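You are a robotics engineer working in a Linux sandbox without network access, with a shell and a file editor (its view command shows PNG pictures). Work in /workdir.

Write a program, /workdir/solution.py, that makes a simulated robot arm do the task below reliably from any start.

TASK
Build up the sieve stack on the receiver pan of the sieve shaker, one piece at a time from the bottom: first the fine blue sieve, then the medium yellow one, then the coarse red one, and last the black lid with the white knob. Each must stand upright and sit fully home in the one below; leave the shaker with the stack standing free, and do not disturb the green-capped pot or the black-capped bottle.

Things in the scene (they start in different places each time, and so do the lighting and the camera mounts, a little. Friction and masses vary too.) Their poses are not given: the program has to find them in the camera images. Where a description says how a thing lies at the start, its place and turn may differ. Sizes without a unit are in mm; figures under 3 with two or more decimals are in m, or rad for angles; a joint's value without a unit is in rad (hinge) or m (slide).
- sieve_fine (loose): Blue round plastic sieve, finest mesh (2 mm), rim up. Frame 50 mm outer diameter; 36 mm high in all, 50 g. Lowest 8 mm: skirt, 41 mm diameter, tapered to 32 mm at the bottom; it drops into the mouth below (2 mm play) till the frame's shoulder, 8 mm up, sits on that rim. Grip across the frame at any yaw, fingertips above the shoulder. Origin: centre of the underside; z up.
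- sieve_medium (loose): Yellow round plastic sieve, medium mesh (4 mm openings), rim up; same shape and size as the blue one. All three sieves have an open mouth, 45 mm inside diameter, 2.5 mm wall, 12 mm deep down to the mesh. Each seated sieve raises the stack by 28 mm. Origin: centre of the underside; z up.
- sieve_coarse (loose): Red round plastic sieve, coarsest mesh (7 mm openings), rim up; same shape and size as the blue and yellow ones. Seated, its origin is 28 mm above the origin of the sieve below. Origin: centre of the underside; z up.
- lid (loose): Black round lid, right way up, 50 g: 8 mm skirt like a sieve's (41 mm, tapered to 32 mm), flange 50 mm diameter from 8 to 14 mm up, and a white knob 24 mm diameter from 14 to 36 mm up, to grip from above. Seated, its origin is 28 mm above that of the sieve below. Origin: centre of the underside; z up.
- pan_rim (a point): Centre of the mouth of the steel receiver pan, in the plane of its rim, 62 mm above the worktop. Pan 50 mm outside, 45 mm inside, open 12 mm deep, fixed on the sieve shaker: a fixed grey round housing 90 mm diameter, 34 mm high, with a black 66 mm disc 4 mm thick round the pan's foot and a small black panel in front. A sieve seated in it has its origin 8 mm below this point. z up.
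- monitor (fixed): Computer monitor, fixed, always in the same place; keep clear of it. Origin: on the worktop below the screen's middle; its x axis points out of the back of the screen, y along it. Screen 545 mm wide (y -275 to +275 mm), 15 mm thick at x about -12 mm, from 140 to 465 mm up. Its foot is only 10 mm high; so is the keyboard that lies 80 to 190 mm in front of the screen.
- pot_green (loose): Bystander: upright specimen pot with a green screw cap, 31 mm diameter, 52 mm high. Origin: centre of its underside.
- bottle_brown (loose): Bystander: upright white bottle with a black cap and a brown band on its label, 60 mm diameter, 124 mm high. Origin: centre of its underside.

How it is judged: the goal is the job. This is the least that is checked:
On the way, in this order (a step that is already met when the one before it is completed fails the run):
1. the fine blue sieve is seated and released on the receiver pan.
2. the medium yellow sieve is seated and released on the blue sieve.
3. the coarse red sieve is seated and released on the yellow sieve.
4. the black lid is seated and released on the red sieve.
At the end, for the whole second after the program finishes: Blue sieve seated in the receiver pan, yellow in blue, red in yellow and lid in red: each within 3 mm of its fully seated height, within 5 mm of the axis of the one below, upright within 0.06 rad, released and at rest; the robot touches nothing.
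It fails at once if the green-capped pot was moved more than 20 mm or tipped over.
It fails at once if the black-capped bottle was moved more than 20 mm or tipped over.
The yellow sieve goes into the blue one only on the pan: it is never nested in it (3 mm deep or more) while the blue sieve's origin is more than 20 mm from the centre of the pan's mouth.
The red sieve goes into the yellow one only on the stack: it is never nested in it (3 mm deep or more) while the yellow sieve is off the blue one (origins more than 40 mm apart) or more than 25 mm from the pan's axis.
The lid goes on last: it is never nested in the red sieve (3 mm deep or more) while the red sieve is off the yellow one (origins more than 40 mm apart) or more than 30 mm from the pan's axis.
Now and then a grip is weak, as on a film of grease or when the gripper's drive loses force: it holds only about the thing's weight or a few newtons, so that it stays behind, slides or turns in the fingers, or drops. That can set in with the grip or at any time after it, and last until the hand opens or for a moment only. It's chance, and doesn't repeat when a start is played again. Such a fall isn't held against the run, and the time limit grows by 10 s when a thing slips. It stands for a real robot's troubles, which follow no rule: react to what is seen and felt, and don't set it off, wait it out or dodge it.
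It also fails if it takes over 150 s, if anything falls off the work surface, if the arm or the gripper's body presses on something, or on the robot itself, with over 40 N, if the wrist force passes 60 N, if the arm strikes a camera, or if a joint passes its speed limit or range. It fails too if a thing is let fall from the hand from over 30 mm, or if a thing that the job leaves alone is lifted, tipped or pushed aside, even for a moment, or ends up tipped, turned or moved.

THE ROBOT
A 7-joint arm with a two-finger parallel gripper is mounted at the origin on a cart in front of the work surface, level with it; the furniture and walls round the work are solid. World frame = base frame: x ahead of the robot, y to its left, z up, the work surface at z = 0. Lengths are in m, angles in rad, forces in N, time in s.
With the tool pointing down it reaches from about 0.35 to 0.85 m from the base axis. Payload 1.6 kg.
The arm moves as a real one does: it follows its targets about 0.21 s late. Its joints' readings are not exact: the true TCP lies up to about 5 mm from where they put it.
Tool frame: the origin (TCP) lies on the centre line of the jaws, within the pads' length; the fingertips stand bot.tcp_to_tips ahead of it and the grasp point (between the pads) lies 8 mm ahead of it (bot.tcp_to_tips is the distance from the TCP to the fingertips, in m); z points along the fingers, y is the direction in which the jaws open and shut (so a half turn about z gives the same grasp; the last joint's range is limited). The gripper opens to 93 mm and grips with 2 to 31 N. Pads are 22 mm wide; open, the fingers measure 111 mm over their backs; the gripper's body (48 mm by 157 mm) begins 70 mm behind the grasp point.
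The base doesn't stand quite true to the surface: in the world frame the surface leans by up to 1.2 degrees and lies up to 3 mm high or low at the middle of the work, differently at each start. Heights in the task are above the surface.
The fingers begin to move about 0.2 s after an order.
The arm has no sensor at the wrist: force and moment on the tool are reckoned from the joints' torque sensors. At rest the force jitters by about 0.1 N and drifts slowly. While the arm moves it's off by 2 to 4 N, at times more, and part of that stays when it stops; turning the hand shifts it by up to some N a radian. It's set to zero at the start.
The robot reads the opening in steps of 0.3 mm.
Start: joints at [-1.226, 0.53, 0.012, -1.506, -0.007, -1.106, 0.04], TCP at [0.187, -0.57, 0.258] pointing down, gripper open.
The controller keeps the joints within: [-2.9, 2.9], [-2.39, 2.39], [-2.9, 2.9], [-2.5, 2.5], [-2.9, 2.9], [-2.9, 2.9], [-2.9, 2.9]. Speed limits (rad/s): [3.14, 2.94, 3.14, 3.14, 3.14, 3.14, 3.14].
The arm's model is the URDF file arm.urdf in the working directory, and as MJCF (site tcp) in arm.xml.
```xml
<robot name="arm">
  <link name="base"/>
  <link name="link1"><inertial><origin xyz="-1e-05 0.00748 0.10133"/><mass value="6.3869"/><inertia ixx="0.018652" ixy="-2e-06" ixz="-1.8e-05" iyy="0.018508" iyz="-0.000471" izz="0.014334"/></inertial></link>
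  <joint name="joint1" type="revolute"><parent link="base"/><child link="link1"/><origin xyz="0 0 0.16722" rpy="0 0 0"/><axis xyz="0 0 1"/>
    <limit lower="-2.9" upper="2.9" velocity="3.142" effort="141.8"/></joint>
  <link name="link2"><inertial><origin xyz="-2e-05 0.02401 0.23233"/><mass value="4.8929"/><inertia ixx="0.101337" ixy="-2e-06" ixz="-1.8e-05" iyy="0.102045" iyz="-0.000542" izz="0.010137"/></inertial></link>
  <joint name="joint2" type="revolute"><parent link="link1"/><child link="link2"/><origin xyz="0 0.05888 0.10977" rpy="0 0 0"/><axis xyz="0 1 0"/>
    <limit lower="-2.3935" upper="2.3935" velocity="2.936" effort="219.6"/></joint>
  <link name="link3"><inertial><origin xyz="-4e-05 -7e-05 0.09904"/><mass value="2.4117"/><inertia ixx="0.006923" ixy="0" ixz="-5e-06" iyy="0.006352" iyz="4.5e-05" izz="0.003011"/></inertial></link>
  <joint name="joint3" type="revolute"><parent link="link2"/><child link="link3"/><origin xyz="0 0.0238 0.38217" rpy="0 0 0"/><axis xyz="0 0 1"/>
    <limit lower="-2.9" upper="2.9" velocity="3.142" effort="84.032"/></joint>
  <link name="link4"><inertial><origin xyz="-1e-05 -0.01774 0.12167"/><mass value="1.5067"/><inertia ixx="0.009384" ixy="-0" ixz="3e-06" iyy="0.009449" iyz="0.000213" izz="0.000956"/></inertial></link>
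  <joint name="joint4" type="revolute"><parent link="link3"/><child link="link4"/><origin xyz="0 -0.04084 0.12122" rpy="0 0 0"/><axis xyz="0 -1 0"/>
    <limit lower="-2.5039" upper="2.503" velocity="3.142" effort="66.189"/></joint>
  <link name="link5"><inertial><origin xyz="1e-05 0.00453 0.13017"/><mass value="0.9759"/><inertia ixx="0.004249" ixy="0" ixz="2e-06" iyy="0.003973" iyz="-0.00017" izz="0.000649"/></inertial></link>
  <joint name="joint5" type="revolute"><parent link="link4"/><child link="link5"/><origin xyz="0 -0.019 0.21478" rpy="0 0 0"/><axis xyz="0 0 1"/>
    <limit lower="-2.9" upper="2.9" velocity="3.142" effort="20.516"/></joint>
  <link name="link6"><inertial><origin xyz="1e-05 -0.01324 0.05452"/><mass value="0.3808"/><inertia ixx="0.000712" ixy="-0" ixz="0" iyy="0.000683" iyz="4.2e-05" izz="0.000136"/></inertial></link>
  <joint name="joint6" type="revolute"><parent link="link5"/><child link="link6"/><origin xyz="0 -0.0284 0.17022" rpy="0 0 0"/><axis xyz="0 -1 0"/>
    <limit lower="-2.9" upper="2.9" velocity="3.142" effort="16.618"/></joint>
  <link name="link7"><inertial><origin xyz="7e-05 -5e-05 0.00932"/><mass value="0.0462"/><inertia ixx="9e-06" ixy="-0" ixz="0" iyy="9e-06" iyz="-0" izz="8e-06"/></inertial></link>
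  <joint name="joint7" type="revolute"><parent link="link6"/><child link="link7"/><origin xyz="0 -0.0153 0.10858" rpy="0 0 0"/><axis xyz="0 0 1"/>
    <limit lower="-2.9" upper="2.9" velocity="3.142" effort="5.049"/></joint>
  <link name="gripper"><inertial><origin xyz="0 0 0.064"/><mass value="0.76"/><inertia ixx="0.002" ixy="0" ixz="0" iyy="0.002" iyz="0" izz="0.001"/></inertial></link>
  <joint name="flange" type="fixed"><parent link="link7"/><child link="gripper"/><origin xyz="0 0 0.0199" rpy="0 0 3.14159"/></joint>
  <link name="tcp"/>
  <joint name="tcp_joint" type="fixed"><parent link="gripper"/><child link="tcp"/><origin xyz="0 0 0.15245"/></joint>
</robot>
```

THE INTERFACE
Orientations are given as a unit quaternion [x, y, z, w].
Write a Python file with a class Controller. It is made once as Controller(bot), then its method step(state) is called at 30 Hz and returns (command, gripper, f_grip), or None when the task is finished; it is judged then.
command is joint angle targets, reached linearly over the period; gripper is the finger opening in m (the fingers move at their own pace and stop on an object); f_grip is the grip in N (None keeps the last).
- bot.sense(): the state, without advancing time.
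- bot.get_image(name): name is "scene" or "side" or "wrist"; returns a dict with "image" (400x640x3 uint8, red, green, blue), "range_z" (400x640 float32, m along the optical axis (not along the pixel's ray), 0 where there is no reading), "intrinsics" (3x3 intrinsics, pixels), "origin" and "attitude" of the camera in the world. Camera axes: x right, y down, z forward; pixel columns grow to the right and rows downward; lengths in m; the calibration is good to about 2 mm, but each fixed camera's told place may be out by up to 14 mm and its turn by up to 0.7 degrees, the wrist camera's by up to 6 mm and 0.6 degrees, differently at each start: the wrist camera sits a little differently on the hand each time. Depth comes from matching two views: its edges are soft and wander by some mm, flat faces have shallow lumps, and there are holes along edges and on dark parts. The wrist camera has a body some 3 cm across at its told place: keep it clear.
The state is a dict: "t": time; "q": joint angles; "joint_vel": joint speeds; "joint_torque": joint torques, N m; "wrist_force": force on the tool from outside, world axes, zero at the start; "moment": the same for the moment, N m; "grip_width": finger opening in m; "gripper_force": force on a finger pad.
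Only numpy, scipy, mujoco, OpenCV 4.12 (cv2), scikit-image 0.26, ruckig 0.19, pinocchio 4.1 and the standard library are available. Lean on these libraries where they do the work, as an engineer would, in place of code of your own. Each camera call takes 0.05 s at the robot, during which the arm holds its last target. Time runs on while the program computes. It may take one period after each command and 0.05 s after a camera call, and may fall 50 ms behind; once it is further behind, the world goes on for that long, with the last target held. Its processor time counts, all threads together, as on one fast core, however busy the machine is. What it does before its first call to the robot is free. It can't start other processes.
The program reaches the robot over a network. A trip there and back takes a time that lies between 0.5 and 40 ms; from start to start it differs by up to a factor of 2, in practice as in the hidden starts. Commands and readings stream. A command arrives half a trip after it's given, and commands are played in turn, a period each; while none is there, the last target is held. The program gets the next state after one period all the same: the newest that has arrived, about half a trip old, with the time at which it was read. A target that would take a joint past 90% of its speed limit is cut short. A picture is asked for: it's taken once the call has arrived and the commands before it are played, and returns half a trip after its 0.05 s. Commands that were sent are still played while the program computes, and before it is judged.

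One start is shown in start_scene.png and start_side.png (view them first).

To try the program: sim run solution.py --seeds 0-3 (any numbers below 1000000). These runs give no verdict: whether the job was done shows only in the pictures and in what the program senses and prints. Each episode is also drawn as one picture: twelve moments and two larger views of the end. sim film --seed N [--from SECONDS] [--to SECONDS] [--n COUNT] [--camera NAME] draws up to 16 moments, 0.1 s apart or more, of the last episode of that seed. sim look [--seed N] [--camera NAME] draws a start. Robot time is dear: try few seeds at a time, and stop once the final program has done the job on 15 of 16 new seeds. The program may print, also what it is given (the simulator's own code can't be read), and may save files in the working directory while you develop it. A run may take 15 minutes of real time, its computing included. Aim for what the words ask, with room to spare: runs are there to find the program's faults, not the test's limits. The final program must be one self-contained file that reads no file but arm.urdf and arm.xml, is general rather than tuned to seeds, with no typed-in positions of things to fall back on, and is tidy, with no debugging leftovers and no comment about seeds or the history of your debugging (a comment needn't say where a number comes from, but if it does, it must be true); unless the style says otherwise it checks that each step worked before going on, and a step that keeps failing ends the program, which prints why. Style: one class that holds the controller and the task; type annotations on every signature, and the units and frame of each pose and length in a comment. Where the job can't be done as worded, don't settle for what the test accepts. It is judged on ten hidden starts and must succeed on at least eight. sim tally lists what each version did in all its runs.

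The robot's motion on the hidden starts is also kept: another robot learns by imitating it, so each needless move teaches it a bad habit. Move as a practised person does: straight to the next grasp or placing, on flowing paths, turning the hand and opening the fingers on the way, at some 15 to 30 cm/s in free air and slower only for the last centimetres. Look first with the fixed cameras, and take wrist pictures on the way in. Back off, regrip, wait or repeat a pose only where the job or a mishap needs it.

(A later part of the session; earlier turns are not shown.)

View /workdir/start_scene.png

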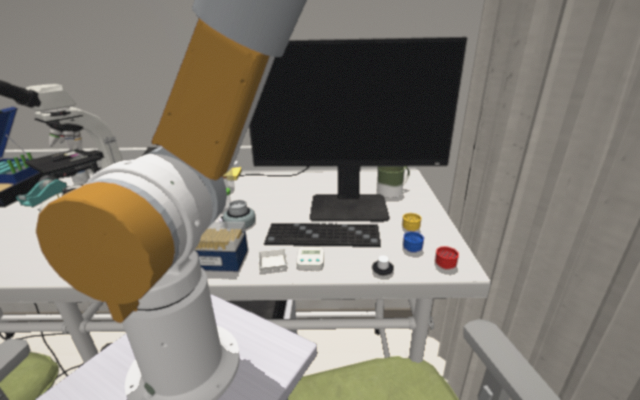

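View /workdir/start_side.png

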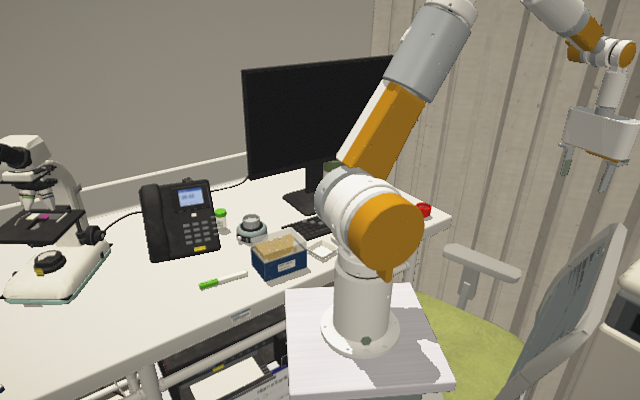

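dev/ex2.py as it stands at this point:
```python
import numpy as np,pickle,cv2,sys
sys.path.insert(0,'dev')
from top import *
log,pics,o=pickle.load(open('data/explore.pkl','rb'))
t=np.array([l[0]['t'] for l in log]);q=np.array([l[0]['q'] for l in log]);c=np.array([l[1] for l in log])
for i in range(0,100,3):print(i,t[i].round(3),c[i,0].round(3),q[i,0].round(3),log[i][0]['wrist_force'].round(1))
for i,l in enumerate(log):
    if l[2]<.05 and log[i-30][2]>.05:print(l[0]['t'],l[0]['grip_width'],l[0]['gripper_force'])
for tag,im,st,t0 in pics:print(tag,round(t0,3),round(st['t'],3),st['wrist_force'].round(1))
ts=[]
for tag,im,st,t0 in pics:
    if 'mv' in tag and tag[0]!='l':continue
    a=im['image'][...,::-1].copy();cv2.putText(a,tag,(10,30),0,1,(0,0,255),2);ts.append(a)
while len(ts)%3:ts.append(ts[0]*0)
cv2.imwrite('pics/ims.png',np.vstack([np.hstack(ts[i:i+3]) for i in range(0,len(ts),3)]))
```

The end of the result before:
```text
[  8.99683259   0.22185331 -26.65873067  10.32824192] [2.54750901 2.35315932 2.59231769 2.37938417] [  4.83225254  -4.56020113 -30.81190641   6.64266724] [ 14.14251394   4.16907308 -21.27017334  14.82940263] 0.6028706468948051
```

```bash
cd /workdir; cat > solution.py <<'E'
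"""Build the sieve stack on the shaker's pan: blue, yellow, red, then the lid.

The fixed cameras give rough places and an obstacle map. Each move is one spline, chosen for
clearance, whose end is corrected from a wrist picture taken on the way in. Every thing is a
solid of revolution and is located by fitting its outline to the depth image.

Units are m, rad, N and s. Positions are in the world frame unless marked "tool frame".
A hand pose is [x, y, z, yaw, lean]: the TCP's position, the heading of the tool's x axis (the
camera's side), and the turn about the jaw axis from pointing down (+ tips the wrist towards
the camera's side). A placement is (origin, axis): the centre of a thing's underside and its
unit z axis.
"""
from collections.abc import Callable, Generator
from pathlib import Path
from typing import Any

import cv2
import mujoco
import numpy as np
import ruckig
from scipy import ndimage
from scipy.interpolate import BSpline
from scipy.spatial.transform import Rotation

Array = np.ndarray
Placement = tuple[Array, Array]
View = dict[str, Any]
Action = Generator[None, None, bool]    # yields once per period, returns whether it worked

PERIOD = 1 / 30                         # s
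UP = np.array([0.0, 0.0, 1.0])
ATTEMPTS = 6                            # per piece

# Things. Lengths in m, in each thing's own frame.
PIECES = ("blue", "yellow", "red", "lid")
HUE = {"blue": 220.0, "yellow": 48.0, "red": 358.0}    # degrees
PIECE_RADIUS, PIECE_HEIGHT, KNOB_RADIUS = 0.025, 0.036, 0.012
SHAKER_RADIUS, HOUSING_HEIGHT, PAN_HEIGHT = 0.058, 0.036, 0.062    # radius takes in the panel
SKIRT = 0.008
# Outlines as (radius, height) in mm, from the middle of the top outwards and down.
UNDERSIDE = [(25, 8), (20.5, 8), (20.5, 4.5), (16, 0), (0, 0)]
SIEVE = [(0, 25.5), (22.5, 25.5), (22.5, 36), (25, 36)] + UNDERSIDE
OUTLINE_MM = {
    "blue": SIEVE, "yellow": SIEVE, "red": SIEVE,
    "lid": [(0, 36), (12, 36), (12, 14), (25, 14)] + UNDERSIDE,
    "shaker": [(0, 50), (22.5, 50), (22.5, 62), (25, 62), (25, 38), (33, 38), (33, 35),
               (38, 33.5), (42, 29.5), (45, 22), (45, 4)],
}

# Hand. Lengths in m, tool frame.
GRIP_FORCE = 15.0                       # N
GRASP_DEPTH = 0.008                     # from the TCP to the point between the pads
JAW_PLAY = 0.022                        # opening beyond the width to be gripped
PAD_MARK = np.array([0.009, 0.0, -0.0267])    # pads' front edge, middle and root as seen in depth
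# Spheres (x, y, z, radius) round the gripper's body, the wrist and the camera.
HAND_SPHERES = np.array(
    [(0, y, z, 0.030) for y in (-0.056, -0.028, 0, 0.028, 0.056) for z in (-0.088, -0.128)]
    + [(0, 0, -0.19, 0.032), (0, 0, -0.281, 0.038), (0.079, 0.018, -0.133, 0.024)])
WRIST_DEPTH, HUB_OFFSET, HUB_RADIUS = 0.281, 0.040, 0.040    # the forearm joins on the left

# Motion.
CRUISE = 0.28                           # m/s
JOINT_LEVER = 0.15                      # m of path length that a joint's turn of 1 rad counts as
JOINT_RANGE = np.array([2.9, 2.39, 2.9, 2.5, 2.9, 2.9, 2.9]) - 0.1
LOOK_AT, GATE = 0.085, 0.028            # m before a path's end: wrist picture; wait for its result
MAX_LEAN = 0.36                         # rad, of the hand when it seats a piece
BUMP = 14.0                             # N
SPLINE = BSpline([0, 0, 0, 0.2, 0.4, 0.6, 0.8, 1, 1, 1], np.eye(7), 2)

# Maps of the space ahead of the arm (m); heights are above the worktop.
MAP_CORNER = np.array([0.0, -0.80, 0.0])
MAP_SIZE = np.array([0.88, 1.36, 0.42])
VOXEL, CELL = 0.008, 0.004              # obstacle map; search grid
REACH = (0.33, 0.80)                    # from the base axis


class Controller:
    """Perception, planning and the task, which runs as a generator resumed once per period."""

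    def __init__(self, bot: Any) -> None:
        cv2.setNumThreads(1)
        self.model = mujoco.MjModel.from_xml_path(str(Path(__file__).with_name("arm.xml")))
        self.data = mujoco.MjData(self.model)
        self.bot = bot
        self.state = bot.sense()
        self.q = np.array(self.state["q"])              # commanded joint angles, rad
        self.pose = self._hand_pose(self.q)             # commanded hand pose
        self.opening = float(self.state["grip_width"])  # commanded finger opening, m
        self.things: dict[str, Placement] = {}          # all that is located and not in the hand
        self.homes: dict[str, Array] = {}               # each piece's origin where first picked
        self.rough: set[str] = set()                    # located by a fixed camera only
        self.held: str | None = None
        self.held_width = 0.0                           # m
        self.in_hand: Placement = (np.zeros(3), -UP)    # of the held piece, tool frame
        self.mount: tuple[Array, Array] = (np.zeros(3), np.eye(3))    # wrist camera, tool frame
        self.mount_error = np.zeros(3)                  # told minus true camera place, tool frame
        self.worktop = np.zeros(3)                      # z = a x + b y + c, as the scene camera sees
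        self.map_shift = np.zeros(3)                    # world minus the scene camera's reading, m
        self.free_space = np.zeros((1, 1, 1))           # distance to fixed obstacles per voxel, m
        self.hideouts: list[Array] = []                 # worktop points unseen by the fixed cameras
        self.job = self._job()

    def step(self, state: dict[str, Any]) -> tuple[Array, float, float] | None:
        self.state = state
        try:
            next(self.job)
        except StopIteration:
            return None
        except RuntimeError as reason:
            print(f"Stopped: {reason}")
            return None
        return self.q.copy(), self.opening, GRIP_FORCE

    # ------------------------------------------------------------------ task

    def _job(self) -> Generator[None, None, None]:
        self._calibrate_wrist_camera()
        self._survey()
        for below, name in zip(("shaker",) + PIECES, PIECES):
            for _ in range(ATTEMPTS):
                if (yield from self._stack(name, below)):
                    break
            else:
                raise RuntimeError(f"the {name} piece is not seated after {ATTEMPTS} attempts")
        yield from self._rise(0.06)
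        yield from self._arrive(0.003)
        print("The stack is complete.")

    def _stack(self, name: str, below: str) -> Action:
        """One attempt, from whatever state the piece is in, to get it seated on `below`."""
        if below not in self.things:
            yield from self._search(below)
        if self.held is None:
            if name not in self.things:
                yield from self._search(name)
            if self._is_seated(name, below):
                return True
            if not (yield from self._pick(name, below)):
                return False
        if abs(self._upright_lean()) > MAX_LEAN or self._on_flange():
            yield from self._set_down(name)
            return False
        if not (yield from self._seat(name, below)):
            return False
        if not self._is_seated(name, below):
            print(f"The {name} piece is not home after its release.")
            return False
        return True

    def _pick(self, name: str, below: str) -> Action:
        """Grip a piece, with the hand leaning so that the piece can be brought upright."""
        origin, axis = self.things[name]
        tilt = self._tilt(axis)
        by_knob = name == "lid" and tilt < 0.6
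        width = 2 * (KNOB_RADIUS if by_knob else PIECE_RADIUS)
        height = 0.030 if by_knob else 0.013 if name == "lid" else 0.027 if tilt < 0.6 else 0.022
        opening = width + JAW_PLAY

        def grasp(placement: Placement, yaw: float, lean: float) -> Array:
            point = placement[0] + height * placement[1]
            return self._pose_for(point, GRASP_DEPTH * UP, yaw, lean)

        def aim(goal: Array) -> Array | None:
            found = self._relocate(self._view("wrist"), name)
            if found is None or np.linalg.norm(found[1] - axis) > 0.3:
                return None
            return grasp(found, *goal[3:])

        turns, carry_leans = self._grasp_turns(axis)
        goals = np.array([grasp((origin, axis), *turn) for turn in turns])
        costs = 0.4 * np.abs(carry_leans)
        if tilt < 0.6:
            costs += self._onward_costs(goals[:, 3], carry_leans, below, height, name)
        path = self._plan(goals, costs, opening, name)
        if not (yield from self._follow(path, opening, aim)):
            return False
        self.opening = 0.0
        yield from self._wait(lambda: self.state["gripper_force"] > 0.7 * GRIP_FORCE, 0.7)
        if abs(self.state["grip_width"] - width) > 0.005:
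            print(f"The fingers missed the {name} piece.")
            yield from self._let_go(opening)
            self._relocate(self._view("wrist"), name)
            return False
        origin, axis = self.things.pop(name)
        self.homes.setdefault(name, origin)
        rotation = self._rotation(self.pose)
        self.held, self.held_width = name, width
        self.in_hand = (rotation.T @ (origin - self.pose[:3]), rotation.T @ axis)
        return True

    def _grasp_turns(self, axis: Array) -> tuple[Array, Array]:
        """Ways (yaw, lean) to grip a piece with this axis, and each one's lean once it is upright."""
        tilt = self._tilt(axis)
        if tilt < 0.12:
            turns = np.array([(yaw, lean) for yaw in self._yaws() for lean in (0, 0.1, 0.2, 0.3)])
            return turns, turns[:, 1]
        if tilt > 2.8:
            options = [(yaw, sign * np.pi / 2) for yaw in self._yaws() for sign in (1, -1)]
        else:
            heading = np.arctan2(axis[1], axis[0])
            options = [(heading + k * np.pi, (-1) ** k * min(tilt, np.pi / 2)) for k in range(-2, 3)]
        shares = (0.35, 0.5, 0.65) if tilt > 0.6 else (0.0, 0.5, 1.0)
        table = np.array([(yaw, share * turn, (share - 1) * turn)
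                          for yaw, turn in options for share in shares])
        return table[:, :2], table[:, 2]

    def _onward_costs(self, yaws: Array, leans: Array, below: str, height: float, name: str) -> Array:
        """Cost of going on to the stack from grasps at these yaws, `height` up the piece."""
        point = self._seat_point(below) + height * UP
        costs = np.zeros(len(yaws))
        for lean in np.unique(leans):
            poses = np.array([self._pose_for(point, GRASP_DEPTH * UP, yaw, lean) for yaw in self._yaws()])
            there = self._station_costs(poses, 2 * PIECE_RADIUS + JAW_PLAY, (below, name))
            turning = np.abs(yaws[leans == lean, None] - poses[:, 3])
            costs[leans == lean] = (there + 0.06 * turning).min(axis=1)
        return costs

    def _seat(self, name: str, below: str) -> Action:
        """Carry the held piece to the stack, lower it home and release it."""
        def aim(goal: Array) -> Array | None:
            view = self._view("wrist")
            if not self._measure_in_hand(view) or self._relocate(view, below) is None:
                return None
            if abs(self._upright_lean()) > MAX_LEAN:
                return None
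            return self._pose_for(self._seat_point(below), self.in_hand[0], goal[3], self._upright_lean())

        path = self._plan_placing(self._seat_point(below), self._upright_lean(), below)
        if not (yield from self._follow(path, 0.0, aim)):
            return False
        yield from self._release(name)
        return True

    def _set_down(self, name: str) -> Generator[None, None, None]:
        """Put a piece held askew back on its first place, turned upright or a quarter turn nearer."""
        lean = self._upright_lean()
        if abs(lean) > 1.9:
            lean -= np.copysign(np.pi / 2, lean)
        lean = float(np.clip(lean, -1.0, 1.0))
        rotation = self._rotation(np.array([0, 0, 0, 0, lean]))
        origin, axis = (rotation @ v for v in self.in_hand)
        rim = PIECE_RADIUS * np.hypot(*axis[:2])
        underside = origin[2] + min(0.0, SKIRT * axis[2] - rim, PIECE_HEIGHT * axis[2] - rim)
        fingertips = -self.bot.tcp_to_tips * np.cos(lean) - 0.011 * abs(np.sin(lean))
        point = self.homes[name] + (origin[2] - min(underside - 0.001, fingertips - 0.004)) * UP
        print(f"Setting the {name} piece down to grip it again.")
        if (yield from self._follow(self._plan_placing(point, lean, name), 0.0, None)):
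            yield from self._release(name)

    def _release(self, name: str) -> Generator[None, None, None]:
        """Open the fingers and see where the piece has come to stand."""
        yield from self._arrive(0.002)
        rotation = self._rotation(self.pose)
        self.things[name] = (self.pose[:3] + rotation @ self.in_hand[0], rotation @ self.in_hand[1])
        yield from self._let_go(self.held_width + JAW_PLAY)
        if self._relocate(self._view("wrist"), name) is None:
            del self.things[name]

    def _let_go(self, opening: float) -> Generator[None, None, None]:
        self.held, self.opening = None, opening
        yield from self._wait(lambda: self.state["grip_width"] > opening - 0.008, 0.9)

    def _search(self, name: str) -> Generator[None, None, None]:
        """Find a thing that is hidden or has been dropped: from here, else from above each lead."""
        if self._discover(self._view("wrist"), name):
            return
        views = [self._view("scene"), self._view("side")]
        leads = sorted((lead for view in views for lead in self._leads(view, name)), key=lambda c: -c[0])
        points = [point for score, point in leads if score > 0.3][:2] + self.hideouts
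        for point in points + [point for _, point in leads[2:4]]:
            goals = np.array([[*point[:2], point[2] + height, yaw, lean] for yaw in self._yaws()
                              for lean in (0, 0.2) for height in (0.15, 0.20)])
            costs = 0.4 * goals[:, 4] + 0.3 * goals[:, 2]
            yield from self._follow(self._plan(goals, costs, self.opening, name, 0.0), self.opening, None)
            yield from self._arrive(0.02)
            if self._discover(self._view("wrist"), name):
                return
        raise RuntimeError(f"the {name} cannot be found")

    def _seat_point(self, below: str) -> Array:
        """Where the origin of a piece seated on `below` lies."""
        return self.things[below][0] + ((PAN_HEIGHT if below == "shaker" else PIECE_HEIGHT) - SKIRT) * UP

    def _is_seated(self, name: str, below: str) -> bool:
        if name not in self.things:
            return False
        origin, axis = self.things[name]
        error = origin - self._seat_point(below)
        return bool(np.hypot(*error[:2]) < 0.0045 and abs(error[2]) < 0.0025 and self._tilt(axis) < 0.07)

    def _upright_lean(self) -> float:
        """The hand's lean at which the held piece is upright."""
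        axis = self.in_hand[1]
        return float(np.arctan2(-axis[0], -axis[2]))

    def _on_flange(self) -> bool:
        return self.held == "lid" and self.held_width > 2 * KNOB_RADIUS

    @staticmethod
    def _tilt(axis: Array) -> float:
        return float(np.arccos(np.clip(axis[2], -1, 1)))

    # ---------------------------------------------------------------- motion

    def _follow(self, path: Array, opening: float, aim: Callable[[Array], Array | None] | None) -> Action:
        """Run along a path of rows [length, hand pose], setting the fingers on the way.

        `aim` takes a wrist picture and returns the corrected goal pose, or None. The hand passes
        the gate before the path's end only when such a correction has been blended in.
        """
        end, goal = path[-1, 0], path[-1, 1:]
        generator = ruckig.Ruckig(6, PERIOD)            # path length, then the five corrections
        now, then = ruckig.InputParameter(6), ruckig.OutputParameter(6)
        now.synchronization = ruckig.Synchronization.No
        now.max_acceleration = [0.8, 0.6, 0.6, 0.6, 3.0, 3.0]
        now.max_jerk = [6.0, 6.0, 6.0, 6.0, 30.0, 30.0]
        looks = [LOOK_AT, GATE + 0.012, GATE + 1e-4] if aim else []
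        correction, calm_force = np.zeros(5), np.zeros(3)
        while True:
            done, offset = now.current_position[0], np.array(now.current_position[1:])
            if looks and end - done <= looks[0]:
                looks.pop(0)
                aimed = aim(goal + correction)
                change = np.inf if aimed is None else np.linalg.norm((aimed - goal - correction)[:3])
                if change < 0.05:
                    correction = aimed - goal
                if change < 0.012:
                    looks = []
                elif not looks:
                    print("The wrist camera does not confirm the goal.")
                    return False
            lined_up = not looks and np.abs((correction - offset) * [1, 1, 1, 0.1, 0.1]).max() < 0.003
            speed = min(CRUISE, 0.09 + 2.5 * done, 0.035 + 2.2 * (end - done))
            now.max_velocity = [speed, 0.1, 0.1, 0.1, 0.6, 0.6]
            now.target_position = [end if lined_up else max(done, end - GATE), *correction]
            result = generator.update(now, then)
            then.pass_to_input(now)
            self._command(self._along(path, then.new_position[0]) + then.new_position[1:])
            if done > min(0.05, end / 3):
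                self.opening = opening
            yield
            if self.held and self.state["grip_width"] < self.held_width - 0.008:
                yield from self._after_drop(path, now.current_position, now.current_velocity[0])
                return False
            if end - done > GATE:
                calm_force = 0.9 * calm_force + 0.1 * self.state["wrist_force"]
            if done > 0.03 and np.linalg.norm(self.state["wrist_force"] - calm_force) > BUMP:
                print("The hand has met something.")
                self.q = np.array(self.state["q"])
                self.pose = self._hand_pose(self.q, self.pose[3])
                yield from self._rise(0.02)
                return False
            if lined_up and result == ruckig.Result.Finished:
                return True

    def _after_drop(self, path: Array, position: list[float], speed: float) -> Generator[None, None, None]:
        """Brake along the path, open the empty hand and let the fallen piece come to rest."""
        print(f"The {self.held} piece has slipped from the fingers.")
        self.held, self.opening = None, self.held_width + JAW_PLAY
        length = position[0]
        for share in np.linspace(0.85, 0.0, 7):
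            length += share * speed * PERIOD
            self._command(self._along(path, length) + position[1:])
            yield
        yield from self._wait(lambda: False, 0.6)

    def _rise(self, height: float) -> Generator[None, None, None]:
        start = self.pose
        for share in (1 - np.cos(np.linspace(0, np.pi, 17)[1:])) / 2:
            self._command(start + [0, 0, share * height, 0, 0])
            yield

    def _arrive(self, tolerance: float) -> Generator[None, None, None]:
        """Wait till the lagging arm is within `tolerance` (m) of its commanded position."""
        yield from self._wait(
            lambda: np.linalg.norm(self._tool(self.state["q"])[0] - self.pose[:3]) < tolerance, 0.5)

    @staticmethod
    def _wait(condition: Callable[[], bool], timeout: float) -> Generator[None, None, None]:
        for _ in range(round(timeout / PERIOD)):
            if condition():
                return
            yield

    def _command(self, pose: Array) -> None:
        self.pose, self.q = pose, self._solve(pose, self.q)

    @staticmethod
    def _along(path: Array, length: float) -> Array:
        return np.array([np.interp(length, path[:, 0], column) for column in path[:, 1:].T])

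    # -------------------------------------------------------------- planning

    def _plan_placing(self, point: Array, lean: float, target: str) -> Array:
        """Path that brings the held piece's origin to `point`, at whichever yaw suits best."""
        goals = np.array([self._pose_for(point, self.in_hand[0], yaw, lean)
                          for yaw in np.append(self._yaws(), self.pose[3])])
        return self._plan(goals, np.zeros(len(goals)), self.held_width + JAW_PLAY, target)

    def _plan(self, goals: Array, costs: Array, opening: float, target: str, descent: float = 0.035) -> Array:
        """Best path to one of the goal poses: up, across in an arc, and straight down for `descent`.

        Returns rows [length, hand pose]. `target` is the thing that the hand may touch at the end.
        """
        start = self.pose
        costs = costs + self._station_costs(goals, opening, (target,)) + 0.06 * np.abs(goals[:, 3] - start[3])
        basis = SPLINE(np.linspace(0.2, 0.8, 18))
        options = []
        for index in np.argsort(costs)[:3]:
            polygons = self._polygons(start, goals[index], descent)
            curves = basis @ polygons
            length = np.linalg.norm(np.diff(SPLINE(np.linspace(0, 1, 16)) @ polygons[..., :3], axis=1), axis=2)
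            width = self.held_width if self.held else opening
            crowding = self._crowding(curves.reshape(-1, 5), width, (), self.held is not None)
            crowding = crowding.reshape(len(polygons), -1)
            total = costs[index] + length.sum(axis=1) + 2 * crowding.mean(axis=1) + crowding.max(axis=1)
            options.append((total.min(), polygons[total.argmin()]))
        for _, polygon in sorted(options, key=lambda option: option[0]):
            path = self._measure(polygon)
            if path is not None:
                return path
        raise RuntimeError(f"the arm cannot reach the {target}")

    def _polygons(self, start: Array, goal: Array, descent: float) -> Array:
        """Control polygons (n, 7, 5) of splines with different heights and sideways bows."""
        near = [top for centre, _, top in self._cylinders(()) if np.hypot(*(centre - start[:2])) < 0.03]
        lift = max([0.012 if self.held else 0.0] + [top + 0.035 - start[2] for top in near])
        across = goal[:2] - start[:2]
        sideways = np.array([-across[1], across[0]])
        rise, bow, drop = (grid.ravel() for grid in np.meshgrid(
            [0.015, 0.05, 0.09, 0.14], [0.0, -0.15, 0.15], [0.015, 0.05, 0.09, 0.14]))
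        polygons = np.tile([start] * 3 + [(start + goal) / 2] + [goal] * 3, (len(rise), 1, 1))
        polygons[:, 1, 2] += lift
        polygons[:, 2, 2] += lift + rise * (1 if lift else np.where(rise > 0.015, 1, 0))
        polygons[:, 4, 2] += descent + drop * (1 if descent else np.where(drop > 0.015, 1, 0))
        polygons[:, 5, 2] += descent
        polygons[:, 3, 2] = (polygons[:, 2, 2] + polygons[:, 4, 2]) / 2
        polygons[:, 3, :2] += bow[:, None] * sideways
        return polygons

    def _measure(self, polygon: Array) -> Array | None:
        """Rows [length, hand pose] along a spline, or None if the joints cannot follow it."""
        knots = np.linspace(0, 1, 31)
        joints = [self.q]
        for pose in SPLINE(knots[1:]) @ polygon:
            joints.append(self._solve(pose, joints[-1]))
        turned = np.abs(np.diff(joints, axis=0)).max(axis=1)
        missed = np.linalg.norm(self._tool(joints[-1])[0] - polygon[-1, :3])
        if (np.abs(joints) > JOINT_RANGE).any() or turned.max() > 0.8 or missed > 0.002:
            return None
        poses = SPLINE(np.linspace(0, 1, 301)) @ polygon
        moved = np.linalg.norm(np.diff(poses[:, :3], axis=0), axis=1)
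        steps = np.maximum(moved, JOINT_LEVER * np.repeat(turned, 10) / 10)
        return np.column_stack([np.append(0, np.cumsum(steps + 1e-9)), poses])

    def _station_costs(self, poses: Array, opening: float, ignore: tuple[str, ...]) -> Array:
        """Cost of standing at each pose: nearness to obstacles and to the last joint's limit."""
        twist = np.abs(poses[:, 3] - np.arctan2(poses[:, 1], poses[:, 0]))
        return 2 * self._crowding(poses, opening, ignore, False) + np.where(twist > 2.65, 100.0, 0.0)

    def _crowding(self, poses: Array, opening: float, ignore: tuple[str, ...], loaded: bool) -> Array:
        """Per pose: 0 if every part of the hand keeps its margin from obstacles, 1 at contact."""
        # Rows (x, y, z, radius, margin) in m, tool frame.
        spheres = [(*sphere, 0.030) for sphere in HAND_SPHERES]
        spheres += [(0, side * (opening / 2 + 0.002), z, 0.011, 0.018)
                    for side in (-1, 1) for z in (0.008, -0.015, -0.04)]
        if loaded:
            spheres.append((*(self.in_hand[0] + 0.016 * self.in_hand[1]), PIECE_RADIUS, 0.022))
        spheres = np.array(spheres)
        rotations = self._rotation(poses)
        centres = poses[:, None, :3] + np.einsum("nij,kj->nki", rotations, spheres[:, :3])
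        wrist = poses[:, :3] - WRIST_DEPTH * rotations[:, :, 2]
        left = np.cross(UP, wrist) / np.hypot(wrist[:, :1], wrist[:, 1:2])
        centres = np.concatenate([centres, (wrist + HUB_OFFSET * left)[:, None]], axis=1)
        radii, margins = np.append(spheres[:, 3], HUB_RADIUS), np.append(spheres[:, 4], 0.030)
        clearance = self._obstacle_distance(centres)
        for centre, radius, top in self._cylinders(ignore):
            beside = np.hypot(centres[..., 0] - centre[0], centres[..., 1] - centre[1]) - radius
            clearance = np.minimum(clearance, np.hypot(beside.clip(0), (centres[..., 2] - top).clip(0)))
        return ((1 - (clearance - radii) / margins).clip(0) ** 2).max(axis=1)

    def _cylinders(self, ignore: tuple[str, ...]) -> list[tuple[Array, float, float]]:
        """The located things as upright cylinders (centre xy, radius, z of the top)."""
        cylinders = []
        for name, (origin, axis) in self.things.items():
            if name == "shaker":
                cylinders.append((origin[:2], SHAKER_RADIUS, origin[2] + HOUSING_HEIGHT))
                if name not in ignore:
                    cylinders.append((origin[:2], PIECE_RADIUS, origin[2] + PAN_HEIGHT))
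            elif name not in ignore:
                middle, lying = origin + PIECE_HEIGHT / 2 * axis, np.hypot(*axis[:2])
                cylinders.append((middle[:2], PIECE_RADIUS + 0.005 * lying,
                                  middle[2] + PIECE_HEIGHT / 2 + 0.009 * lying))
        return cylinders

    def _obstacle_distance(self, points: Array) -> Array:
        """Distance from world points (..., 3) to the nearest mapped obstacle."""
        local = points - self.map_shift
        local[..., 2] -= local[..., :2] @ self.worktop[:2] + self.worktop[2]
        voxels = (local - MAP_CORNER) / VOXEL - 0.5
        return ndimage.map_coordinates(self.free_space, np.moveaxis(voxels, -1, 0), order=1, mode="nearest")

    @staticmethod
    def _yaws() -> Array:
        return np.arange(-3.3, 3.3, 0.15)

    # ------------------------------------------------------------ kinematics

    def _tool(self, q: Array) -> tuple[Array, Array]:
        """The TCP's position and rotation matrix at these joint angles."""
        self.data.qpos[:] = q
        mujoco.mj_kinematics(self.model, self.data)
        return self.data.site_xpos[0].copy(), self.data.site_xmat[0].reshape(3, 3).copy()

    def _hand_pose(self, q: Array, near_yaw: float = 0.0) -> Array:
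        position, rotation = self._tool(q)
        yaw = np.arctan2(rotation[0, 1], -rotation[1, 1])
        yaw = near_yaw + (yaw - near_yaw + np.pi) % (2 * np.pi) - np.pi
        return np.array([*position, yaw, np.arctan2(-rotation[2, 0], -rotation[2, 2])])

    @staticmethod
    def _rotation(pose: Array) -> Array:
        """Tool-to-world rotation matrix of a hand pose, or of each of an array of them."""
        angles = np.stack([np.full_like(pose[..., 3], np.pi, dtype=float), pose[..., 4], pose[..., 3]], -1)
        return Rotation.from_euler("xyz", angles).as_matrix()

    def _pose_for(self, point: Array, tool_point: Array, yaw: float, lean: float) -> Array:
        """The hand pose that puts `tool_point` (tool frame) at the world `point`."""
        pose = np.array([*point, yaw, lean])
        pose[:3] -= self._rotation(pose) @ tool_point
        return pose

    def _solve(self, pose: Array, q: Array) -> Array:
        """Damped inverse kinematics from the nearby angles `q`, with the elbow kept up."""
        wanted, q = self._rotation(pose), q.copy()
        jacobian, quaternion, error = np.zeros((7, 7)), np.zeros(4), np.zeros(7)
        jacobian[6, 2] = 1.0
        for _ in range(3):
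            position, rotation = self._tool(q)
            mujoco.mj_comPos(self.model, self.data)
            mujoco.mj_jacSite(self.model, self.data, jacobian[:3], jacobian[3:6], 0)
            mujoco.mju_mat2Quat(quaternion, (wanted @ rotation.T).ravel())
            mujoco.mju_quat2Vel(error[3:6], quaternion, 1.0)
            error[:3], error[6] = pose[:3] - position, -q[2]
            q += np.linalg.solve(jacobian.T @ jacobian + 1e-4 * np.eye(7), jacobian.T @ error)
        return q

    # ---------------------------------------------------------------- vision

    def _calibrate_wrist_camera(self) -> None:
        """Find the error in the wrist camera's told place from its view of the open fingers."""
        picture = self.bot.get_image("wrist")
        position, rotation = self._tool(self.q)
        turn = Rotation.from_quat(picture["attitude"]).as_matrix()
        self.mount = (rotation.T @ (picture["origin"] - position), rotation.T @ turn)
        points, smooth, _ = self._unproject(picture, 1, *self.mount)
        points = points[smooth & (np.abs(points).max(axis=1) < 0.08)]
        marks = []
        for side in (-1, 1):
            finger = points[side * points[:, 1] > 0.035]
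            band = finger[(finger[:, 2] > -0.017) & (finger[:, 2] < 0.005)]
            if len(band) < 100:
                raise RuntimeError("the wrist camera does not see the fingers")
            front = np.percentile(band[:, 0], 90)
            face = np.median(band[band[:, 0] < front - 0.005, 1])
            pad = finger[(np.abs(finger[:, 1] - face) < 0.001) & (finger[:, 0] < front - 0.003)]
            marks.append((front, face, np.percentile(pad[:, 2], 3)))
        self.mount_error = np.clip(np.mean(marks, axis=0) - PAD_MARK, -0.007, 0.007)

    @staticmethod
    def _unproject(picture: View, stride: int, eye: Array, turn: Array) -> tuple[Array, Array, Array]:
        """Points of a picture seen from (eye, turn), which are clear of depth edges, and their RGB."""
        depth, lens = picture["range_z"], picture["intrinsics"]
        edge = cv2.morphologyEx(depth, cv2.MORPH_GRADIENT, np.ones((3, 3), np.uint8))[::stride, ::stride]
        depth = depth[::stride, ::stride]
        valid = (depth > 0) & (depth < 1.8)
        rows, columns = np.nonzero(valid)
        z = depth[valid]
        x, y = (columns * stride - lens[0, 2]) / lens[0, 0] * z, (rows * stride - lens[1, 2]) / lens[1, 1] * z
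        points = np.column_stack([x * row[0] + y * row[1] + z * row[2] + at for row, at in zip(turn, eye)])
        return points, edge[valid] < 0.04 * z, picture["image"][::stride, ::stride][valid]

    def _view(self, camera: str) -> View:
        """Take a picture: world points, their height above the worktop and their balanced colour."""
        picture = self.bot.get_image(camera)
        eye, turn = np.array(picture["origin"]), Rotation.from_quat(picture["attitude"]).as_matrix()
        view: View = {"camera": camera, "depth": picture["range_z"], "lens": picture["intrinsics"]}
        if camera == "wrist":
            rotation = turn @ self.mount[1].T
            view["tool"] = (eye - rotation @ self.mount[0], rotation)
            eye -= rotation @ self.mount_error
        points, smooth, rgb = self._unproject(picture, 2 if camera == "wrist" else 1, eye, turn)
        keep = ((points > MAP_CORNER - 0.05 * UP) & (points < MAP_CORNER + MAP_SIZE)).all(axis=1)
        points, smooth, rgb = points[keep], smooth[keep], rgb[keep]
        keep = ~self._on_robot(points, view)
        points, smooth, rgb = points[keep], smooth[keep], rgb[keep].astype(np.float32)
        plane, white = self._fit_worktop(points[::7], rgb[::7])
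        black = 0.0 if camera == "wrist" else 0.8 * np.percentile(picture["image"][::4, ::4], 2, axis=(0, 1))
        balanced = ((rgb - black) / (white - black)).clip(0, 2).astype(np.float32)
        hsv = cv2.cvtColor(balanced[None], cv2.COLOR_RGB2HSV)[0] if len(points) else balanced
        height = points[:, 2] - points[:, 0] * plane[0] - points[:, 1] * plane[1] - plane[2]
        return view | {"eye": eye, "turn": turn, "points": points, "smooth": smooth,
                       "hsv": hsv, "height": height, "plane": plane}

    def _on_robot(self, points: Array, view: View) -> Array:
        """Which of a view's world points lie on the robot."""
        if "tool" in view:
            x, y, z = np.einsum("ni,ij->jn", points - view["tool"][0], view["tool"][1])
            fingers = (np.abs(x) < 0.015) & (np.abs(np.abs(y) - self.state["grip_width"] / 2 - 0.006) < 0.0075)
            return (fingers & (z < 0.021)) | ((z < -0.04) & (np.abs(x) < 0.05) & (np.abs(y) < 0.1))
        tcp = self._tool(self.state["q"])[0]
        chain = np.vstack([self.data.xpos[:8], tcp])
        mask = np.zeros(len(points), bool)
        for a, b in zip(chain, chain[1:]):
            near = np.flatnonzero(np.abs(points[:, 0] - (a[0] + b[0]) / 2) < abs(b[0] - a[0]) / 2 + 0.11)
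            share = (np.einsum("ni,i->n", points[near] - a, b - a) / np.sum((b - a) ** 2)).clip(0, 1)
            mask[near] |= np.linalg.norm(points[near] - a - share[:, None] * (b - a), axis=1) < 0.11
        return mask

    def _fit_worktop(self, points: Array, rgb: Array) -> tuple[Array, Array]:
        """The worktop's plane (z = a x + b y + c) and its colour, from sampled points."""
        low = (np.abs(points[:, 2]) < 0.04) & (np.hypot(points[:, 0], points[:, 1]) > 0.28)
        if low.sum() < 100:
            return self.worktop, np.full(3, 170.0)
        light = rgb.sum(axis=1)
        chosen = low & (light > 0.6 * np.percentile(light[low], 80))
        points, rgb = points[chosen], rgb[chosen]
        design = np.column_stack([points[:, :2], np.ones(len(points))])
        plane = np.array([0, 0, np.median(points[:, 2])])
        for tolerance in (0.02, 0.01, 0.006, 0.004, 0.003):
            error = np.abs(points[:, 2] - design @ plane)
            flat = error <= max(tolerance, np.percentile(error, 20))
            plane = np.linalg.lstsq(design[flat], points[flat, 2])[0]
        return plane, np.median(rgb[flat], axis=0)

    def _survey(self) -> None:
        """Locate the things and map the obstacles with the fixed cameras."""
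        views = [self._view("scene"), self._view("side")]
        self.worktop = views[0]["plane"]
        for name in ("shaker",) + PIECES:
            leads = [(score, point, view) for view in views for score, point in self._leads(view, name)]
            score, point, view = max(leads, key=lambda lead: lead[0])
            if score > 0.12:
                fitted = self._fit(view, name, (point, UP), False)[0]
                if np.linalg.norm(fitted - point) < 0.02:
                    point = fitted
                self.things[name] = (point, UP)
                self.rough.add(name)
        self._map_obstacles(views)
        self._map_hideouts(views)

    def _map_obstacles(self, views: list[View]) -> None:
        """Height map of everything but the located things; the first view to see a cell counts."""
        shape = (MAP_SIZE / VOXEL).round().astype(int)
        heights, seen = np.zeros(shape[:2]), np.zeros(shape[:2], bool)
        for view in views:
            points, height = view["points"][view["smooth"]], view["height"][view["smooth"]]
            for name, (origin, _) in self.things.items():
                radius, top = (0.07, 0.075) if name == "shaker" else (0.042, 0.048)
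                inside = (np.hypot(*(points[:, :2] - origin[:2]).T) < radius) & (height < top)
                height = np.where(inside, 0.0, height)
            cells = tuple(((points[:, :2] - MAP_CORNER[:2]) / VOXEL).astype(int).T)
            layer = np.full(shape[:2], -1.0)
            np.maximum.at(layer, cells, height)
            heights = np.where(seen, heights, layer)
            seen = ndimage.binary_closing(layer > -1)| (layer > -1)
        levels = (np.arange(shape[2]) + 0.5) * VOXEL
        solid = (levels < heights[..., None]) & (heights[..., None] > 0.007)
        self.free_space = ndimage.distance_transform_edt(~solid, sampling=VOXEL) - VOXEL / 4

    def _map_hideouts(self, views: list[View]) -> None:
        """Reachable patches of worktop where a piece would be hidden from both cameras, largest first."""
        grid = np.stack(np.meshgrid(*(np.arange(0, size, VOXEL) for size in MAP_SIZE[:2]), indexing="ij"), -1)
        grid = grid + MAP_CORNER[:2]
        floor = np.dstack([grid, grid @ self.worktop[:2] + self.worktop[2]])
        distance = np.hypot(grid[..., 0], grid[..., 1])
        hidden = (distance > REACH[0]) & (distance < REACH[1]) & (self._obstacle_distance(floor + 0.02 * UP) > 0.02)
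        for share in np.linspace(0.5, 1, 8):
            hidden &= self._obstacle_distance(floor * [share, share, 1] + 0.25 * UP) > 0.03
        for view in views:
            level = np.dstack([grid, grid @ view["plane"][:2] + view["plane"][2] + 0.008])
            hidden &= ~(self._depth_gap(view, view["depth"], level.reshape(-1, 3)) > -0.03).reshape(hidden.shape)
        bare = np.vstack([view["points"][np.abs(view["height"]) < 0.003, :2] for view in views])
        counts = np.histogram2d(*bare.T, hidden.shape, np.column_stack([MAP_CORNER, MAP_CORNER + MAP_SIZE])[:2])[0]
        hidden &= ndimage.uniform_filter((counts > 0) * 1.0, 11) > 0.15
        labels, count = ndimage.label(hidden)
        sizes = np.bincount(labels.ravel(), minlength=count + 1)[1:]
        self.hideouts = [floor[labels == k + 1].mean(axis=0) for k in np.argsort(-sizes)[:4] if sizes[k] > 3]

    @staticmethod
    def _coloured(view: View, name: str) -> Array:
        """Which of a view's points have a colour that the thing can have."""
        hue, saturation, value = view["hsv"].T
        if name in HUE:
            return (np.abs((hue - HUE[name] + 180) % 360 - 180) < 20) & (saturation > 0.45) & (value > 0.06)
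        return (saturation < 0.4) | (value * saturation < 0.08)

    def _leads(self, view: View, name: str, around: Array | None = None) -> list[tuple[float, Array]]:
        """The best places (score, origin) for a thing standing on the worktop, by a top-down template."""
        corner, size = (MAP_CORNER[:2], MAP_SIZE[:2]) if around is None else (around[:2] - 0.12, [0.24, 0.24])
        shape = (np.array(size) / CELL).round().astype(int)
        cells = np.floor((view["points"][:, :2] - corner) / CELL).astype(int)
        inside = ((cells >= 0) & (cells < shape)).all(axis=1)
        cells, height, value = cells[inside], view["height"][inside], view["hsv"][inside, 2]
        coloured = self._coloured(view, name)[inside]

        def cover(mask: Array | bool, low: float, high: float, inner: float, outer: float) -> Array:
            """Share of the ring between two radii that holds such points between two heights."""
            layer = np.zeros(shape, np.float32)
            layer[tuple(cells[mask & (height > low) & (height < high)].T)] = 1
            span = int(outer / CELL)
            radius = np.hypot(*np.mgrid[-span:span + 1, -span:span + 1]) * CELL
            ring = np.float32((radius >= inner) & (radius < outer))
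            return cv2.filter2D(layer, -1, ring / ring.sum()).clip(0)

        if name == "shaker":
            score = (np.sqrt(cover(coloured, 0.046, 0.07, 0, 0.027) * cover(coloured, 0.012, 0.042, 0.027, 0.048))
                     - cover(True, 0.048, 0.13, 0.036, 0.052) - cover(True, 0.075, 0.13, 0, 0.03)
                     - cover(True, -1, 0.008, 0, 0.04))
        elif name == "lid":
            score = (np.sqrt(cover(coloured & (value > 0.4), 0.02, 0.043, 0, 0.014)
                             * cover(coloured & (value < 0.45), 0.003, 0.024, 0.012, 0.027))
                     - cover(True, 0.024, 0.12, 0.022, 0.034) - cover(True, 0.048, 0.12, 0, 0.02)
                     - 0.5 * cover(True, 0.008, 0.024, 0.034, 0.046))
        else:
            score = (cover(coloured & (value > 0.2), 0.008, 0.055, 0, 0.027)
                     - 2 * cover(coloured & (value > 0.2), 0.004, 1, 0.04, 0.06) - cover(True, 0.06, 0.12, 0, 0.022))
        grid = corner + (np.moveaxis(np.indices(shape), 0, -1) + 0.5) * CELL
        distance = np.hypot(grid[..., 0], grid[..., 1])
        score[(distance < REACH[0]) | (distance > REACH[1])] = -1
        taken = [(centre, radius + 0.012) for centre, radius, _ in self._cylinders((name,)) if name != "shaker"]
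        leads = []
        for _ in range(3 if around is None else 1):
            for centre, radius in taken:
                score[np.hypot(grid[..., 0] - centre[0], grid[..., 1] - centre[1]) < radius] = -1
            best = np.unravel_index(score.argmax(), shape)
            leads.append((float(score[best]), np.append(grid[best], view["plane"] @ [*grid[best], 1])))
            taken = [(grid[best], 0.05)]
        return leads

    def _relocate(self, view: View, name: str) -> Placement | None:
        """Refine a thing's placement from a wrist view; None if it is not seen near its last one."""
        known = self.things[name]
        rough = name in self.rough
        guess = (self._leads(view, name, known[0])[0][1], UP) if rough else known
        found = self._fit(view, name, guess, name != "shaker")
        if self._match(view, name, found) < 0.8:
            return None
        if rough:
            shift = found[0] - known[0]
            if not self.map_shift.any() and np.linalg.norm(shift) < 0.03:
                self.map_shift = shift
                for other in self.rough:
                    self.things[other] = (self.things[other][0] + shift, UP)
            self.rough.remove(name)
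        self.things[name] = found
        return found

    def _measure_in_hand(self, view: View) -> bool:
        """Refine where the held piece sits in the fingers; it may have slid or turned."""
        position, rotation = view["tool"]
        for turn in (0.0, 0.5, -0.5, 1.1, -1.1):
            swing = Rotation.from_rotvec([0, turn, 0])
            origin = GRASP_DEPTH * UP + swing.apply(self.in_hand[0] - GRASP_DEPTH * UP)
            guess = (position + rotation @ origin, rotation @ swing.apply(self.in_hand[1]))
            found = self._fit(view, self.held, guess, True)
            if self._match(view, self.held, found) > 0.8:
                self.in_hand = (rotation.T @ (found[0] - position), rotation.T @ found[1])
                return True
        return False

    def _discover(self, view: View, name: str) -> bool:
        """Look for a thing anywhere in a wrist view, whichever way up it lies."""
        guesses = [(self._leads(view, name)[0][1], UP)]
        if name != "shaker":
            axes = [UP, -UP] + [np.array([np.cos(a), np.sin(a), z]) / np.hypot(1, z)
                                for a in np.arange(6) * np.pi / 3 for z in (0.6, -0.3)]
            guesses += [(top - 0.014 * UP - PIECE_HEIGHT / 2 * axis, axis)
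                        for top in self._lumps(view, name) for axis in axes]
        best, found = 0.8, None
        for guess in guesses:
            fitted = self._fit(view, name, guess, name != "shaker")
            match = self._match(view, name, fitted)
            if match > best:
                best, found = match, fitted
            if best > 0.97:
                break
        if found is not None:
            self.things[name] = found
        return found is not None

    def _lumps(self, view: View, name: str) -> list[Array]:
        """Top centres of the largest clumps of the piece's colour that are neither mapped nor located."""
        chosen = self._coloured(view, name) & view["smooth"] & (view["height"] > 0.008)
        points = view["points"][chosen]
        new = self._obstacle_distance(points) > 0.006
        for centre, radius, top in self._cylinders((name,)):
            new &= (np.hypot(*(points[:, :2] - centre).T) > radius + 0.003) | (points[:, 2] > top + 0.004)
        points = points[new]
        cells = tuple(((points[:, :2] - MAP_CORNER[:2]) / CELL).astype(int).T)
        layer = np.zeros((MAP_SIZE[:2] / CELL).round().astype(int), bool)
        layer[cells] = True
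        labels = ndimage.label(layer, np.ones((3, 3)))[0]
        sizes = np.bincount(labels.ravel())[1:]
        lumps = [points[labels[cells] == k + 1] for k in np.argsort(-sizes)[:3] if sizes[k] > 15]
        return [np.append(lump[:, :2].mean(axis=0), np.percentile(lump[:, 2], 75)) for lump in lumps]

    def _fit(self, view: View, name: str, guess: Placement, may_tilt: bool) -> Placement:
        """Fit a thing's outline to a view's points: robust ICP on the faces turned to the camera."""
        origin, axis = guess
        outline = np.array(OUTLINE_MM[name]) / 1000
        edges = np.diff(outline, axis=0)
        normals = edges[:, ::-1] * [-1, 1] / np.linalg.norm(edges, axis=1, keepdims=True)
        extent = outline.max(axis=0)
        middle = origin + extent[1] / 2 * axis
        near = np.flatnonzero(np.abs(view["points"][:, 0] - middle[0]) < extent[0] + 0.025)
        near = near[np.linalg.norm(view["points"][near] - middle, axis=1) < extent[0] + 0.025]
        part = {"hsv": view["hsv"][near]}
        points = view["points"][near[self._coloured(part, name) & (view["height"][near] > 0.005)]]
        if len(points) < 30:
            return guess
        points = points[::max(1, len(points) // 400)]
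        sight, index = view["eye"] - points, np.arange(len(points))
        blur = 0.001 if view["camera"] == "wrist" else 0.003
        for iteration, scale in enumerate(np.geomspace(0.008, blur, 12)):
            arm = points - origin
            along = arm @ axis
            outward = arm - along[:, None] * axis
            radius = np.linalg.norm(outward, axis=1) + 1e-9
            outward /= radius[:, None]
            offset = np.column_stack([radius, along])[:, None] - outline[:-1]
            offset -= ((offset * edges).sum(axis=2) / (edges ** 2).sum(axis=1)).clip(0, 1)[..., None] * edges
            facing = np.column_stack([(sight * outward).sum(axis=1), sight @ axis]) @ normals.T > 0
            distances = np.linalg.norm(offset, axis=2) + 1e-9
            nearest = np.where(facing, distances, 1.0).argmin(axis=1)
            distance = distances[index, nearest]
            direction = offset[index, nearest] / distance[:, None]
            direction = direction[:, :1] * outward + direction[:, 1:] * axis
            lever = np.cross(arm - extent[1] / 2 * axis, direction) * (may_tilt and iteration > 1)
            jacobian = np.hstack([direction, lever / PIECE_RADIUS])
            weighted = jacobian.T / (1 + (distance / scale) ** 2) ** 2
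            move = np.linalg.solve(weighted @ jacobian + 0.3 * np.eye(6), weighted @ distance)
            turned = Rotation.from_rotvec(move[3:] / PIECE_RADIUS).apply(axis)
            origin, axis = origin + move[:3] + extent[1] / 2 * (axis - turned), turned
        return origin, axis

    def _match(self, view: View, name: str, placement: Placement) -> float:
        """Share of the thing's unhidden surface that the depth image confirms at this placement."""
        origin, axis = placement
        outline = np.array(OUTLINE_MM[name]) / 1000
        samples = np.array([(*(a + share * (b - a)), a[1] - b[1], b[0] - a[0])
                            for a, b in zip(outline, outline[1:])
                            for share in np.linspace(0, 1, 2 + int(np.linalg.norm(b - a) / 0.003))[1:-1]])
        angles = np.arange(24) * np.pi / 12
        ring = np.column_stack([np.cos(angles), np.sin(angles)]) @ np.linalg.svd(axis[None])[2][1:]
        points, normals = ((samples[:, k, None, None] * ring + samples[:, k + 1, None, None] * axis).reshape(-1, 3)
                           for k in (0, 2))
        sight = view["eye"] - origin - points
        cosine = (sight * normals).sum(axis=1) / np.linalg.norm(sight, axis=1) / np.linalg.norm(normals, axis=1)
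        gap = self._depth_gap(view, view["depth"], origin + points[cosine > 0.3])
        confirmed, missing = np.sum(np.abs(gap) < 0.003), np.sum(gap > 0.005)
        return float(confirmed / max(confirmed + missing, 0.15 * len(gap), 1))

    @staticmethod
    def _depth_gap(view: View, depth: Array, points: Array) -> Array:
        """How far behind each world point the camera sees a surface (m); NaN where it has no reading."""
        local = (points - view["eye"]) @ view["turn"]
        pixels = (local @ view["lens"].T)[:, :2] / local[:, 2:].clip(1e-3)
        inside = ((pixels > 0) & (pixels < np.array(depth.shape[::-1]) - 1)).all(axis=1)
        seen = np.zeros(len(points))
        seen[inside] = depth[tuple(pixels[inside, ::-1].round().astype(int).T)]
        return np.where(seen > 0, seen - local[:, 2], np.nan)
E
cat > dev/off.py <<'E'
import sys,pickle,glob,time,numpy as np,cv2
sys.path.insert(0,'/workdir')
import solution as S
np.set_printoptions(precision=3,suppress=True,linewidth=200)
class Bot:
    tcp_to_tips=.019
    def __init__(s,d):s.d=d
    def sense(s):return s.d['state']
    def get_image(s,n):return s.d[n]
fs=sorted(glob.glob('/workdir/data/g*'),key=lambda f:f.split('_')[1])
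if __name__=='__main__':
  tiles=[]
  for n,f in enumerate(fs):
    c=S.Controller(Bot(pickle.load(open(f,'rb'))));t=time.process_time()
    c._calibrate_wrist_camera();c._survey();t=time.process_time()-t
    vs=[c._view('scene'),c._view('side')];s=f'{n} {t:.2f}s'
    for k in('shaker',)+S.PIECES:
        L=sorted([l for v in vs for l in c._leads(v,k)],key=lambda l:-l[0]);alt=[l[0] for l in L if np.linalg.norm(l[1]-L[0][1])>.06][0]
        s+=f' |{k[0]} {L[0][1][:2].round(2)} {L[0][0]:.2f}/{alt:.2f}'
    print(s,[h[:2].round(2).tolist() for h in c.hideouts])
    H=(c.free_space<0).sum(2)*.008;im=cv2.applyColorMap(np.uint8((H/.2).clip(0,1)*255),cv2.COLORMAP_TURBO)[::-1,::-1];im=cv2.resize(im,None,fx=3,fy=3,interpolation=0)
    px=lambda p:(int((.56-p[1])/.008*3),int((.88-p[0])/.008*3))
    for k,(o,a) in c.things.items():cv2.circle(im,px(o),17 if k=='shaker' else 9,(255,255,255))
    for i,h in enumerate(c.hideouts):cv2.putText(im,str(i),px(h),0,.5,(255,0,255),2)
    tiles.append(im)
  cv2.imwrite('pics/ims.png',np.vstack([np.hstack(tiles[i:i+4]) for i in range(0,12,4)]))
E
python dev/off.py
```

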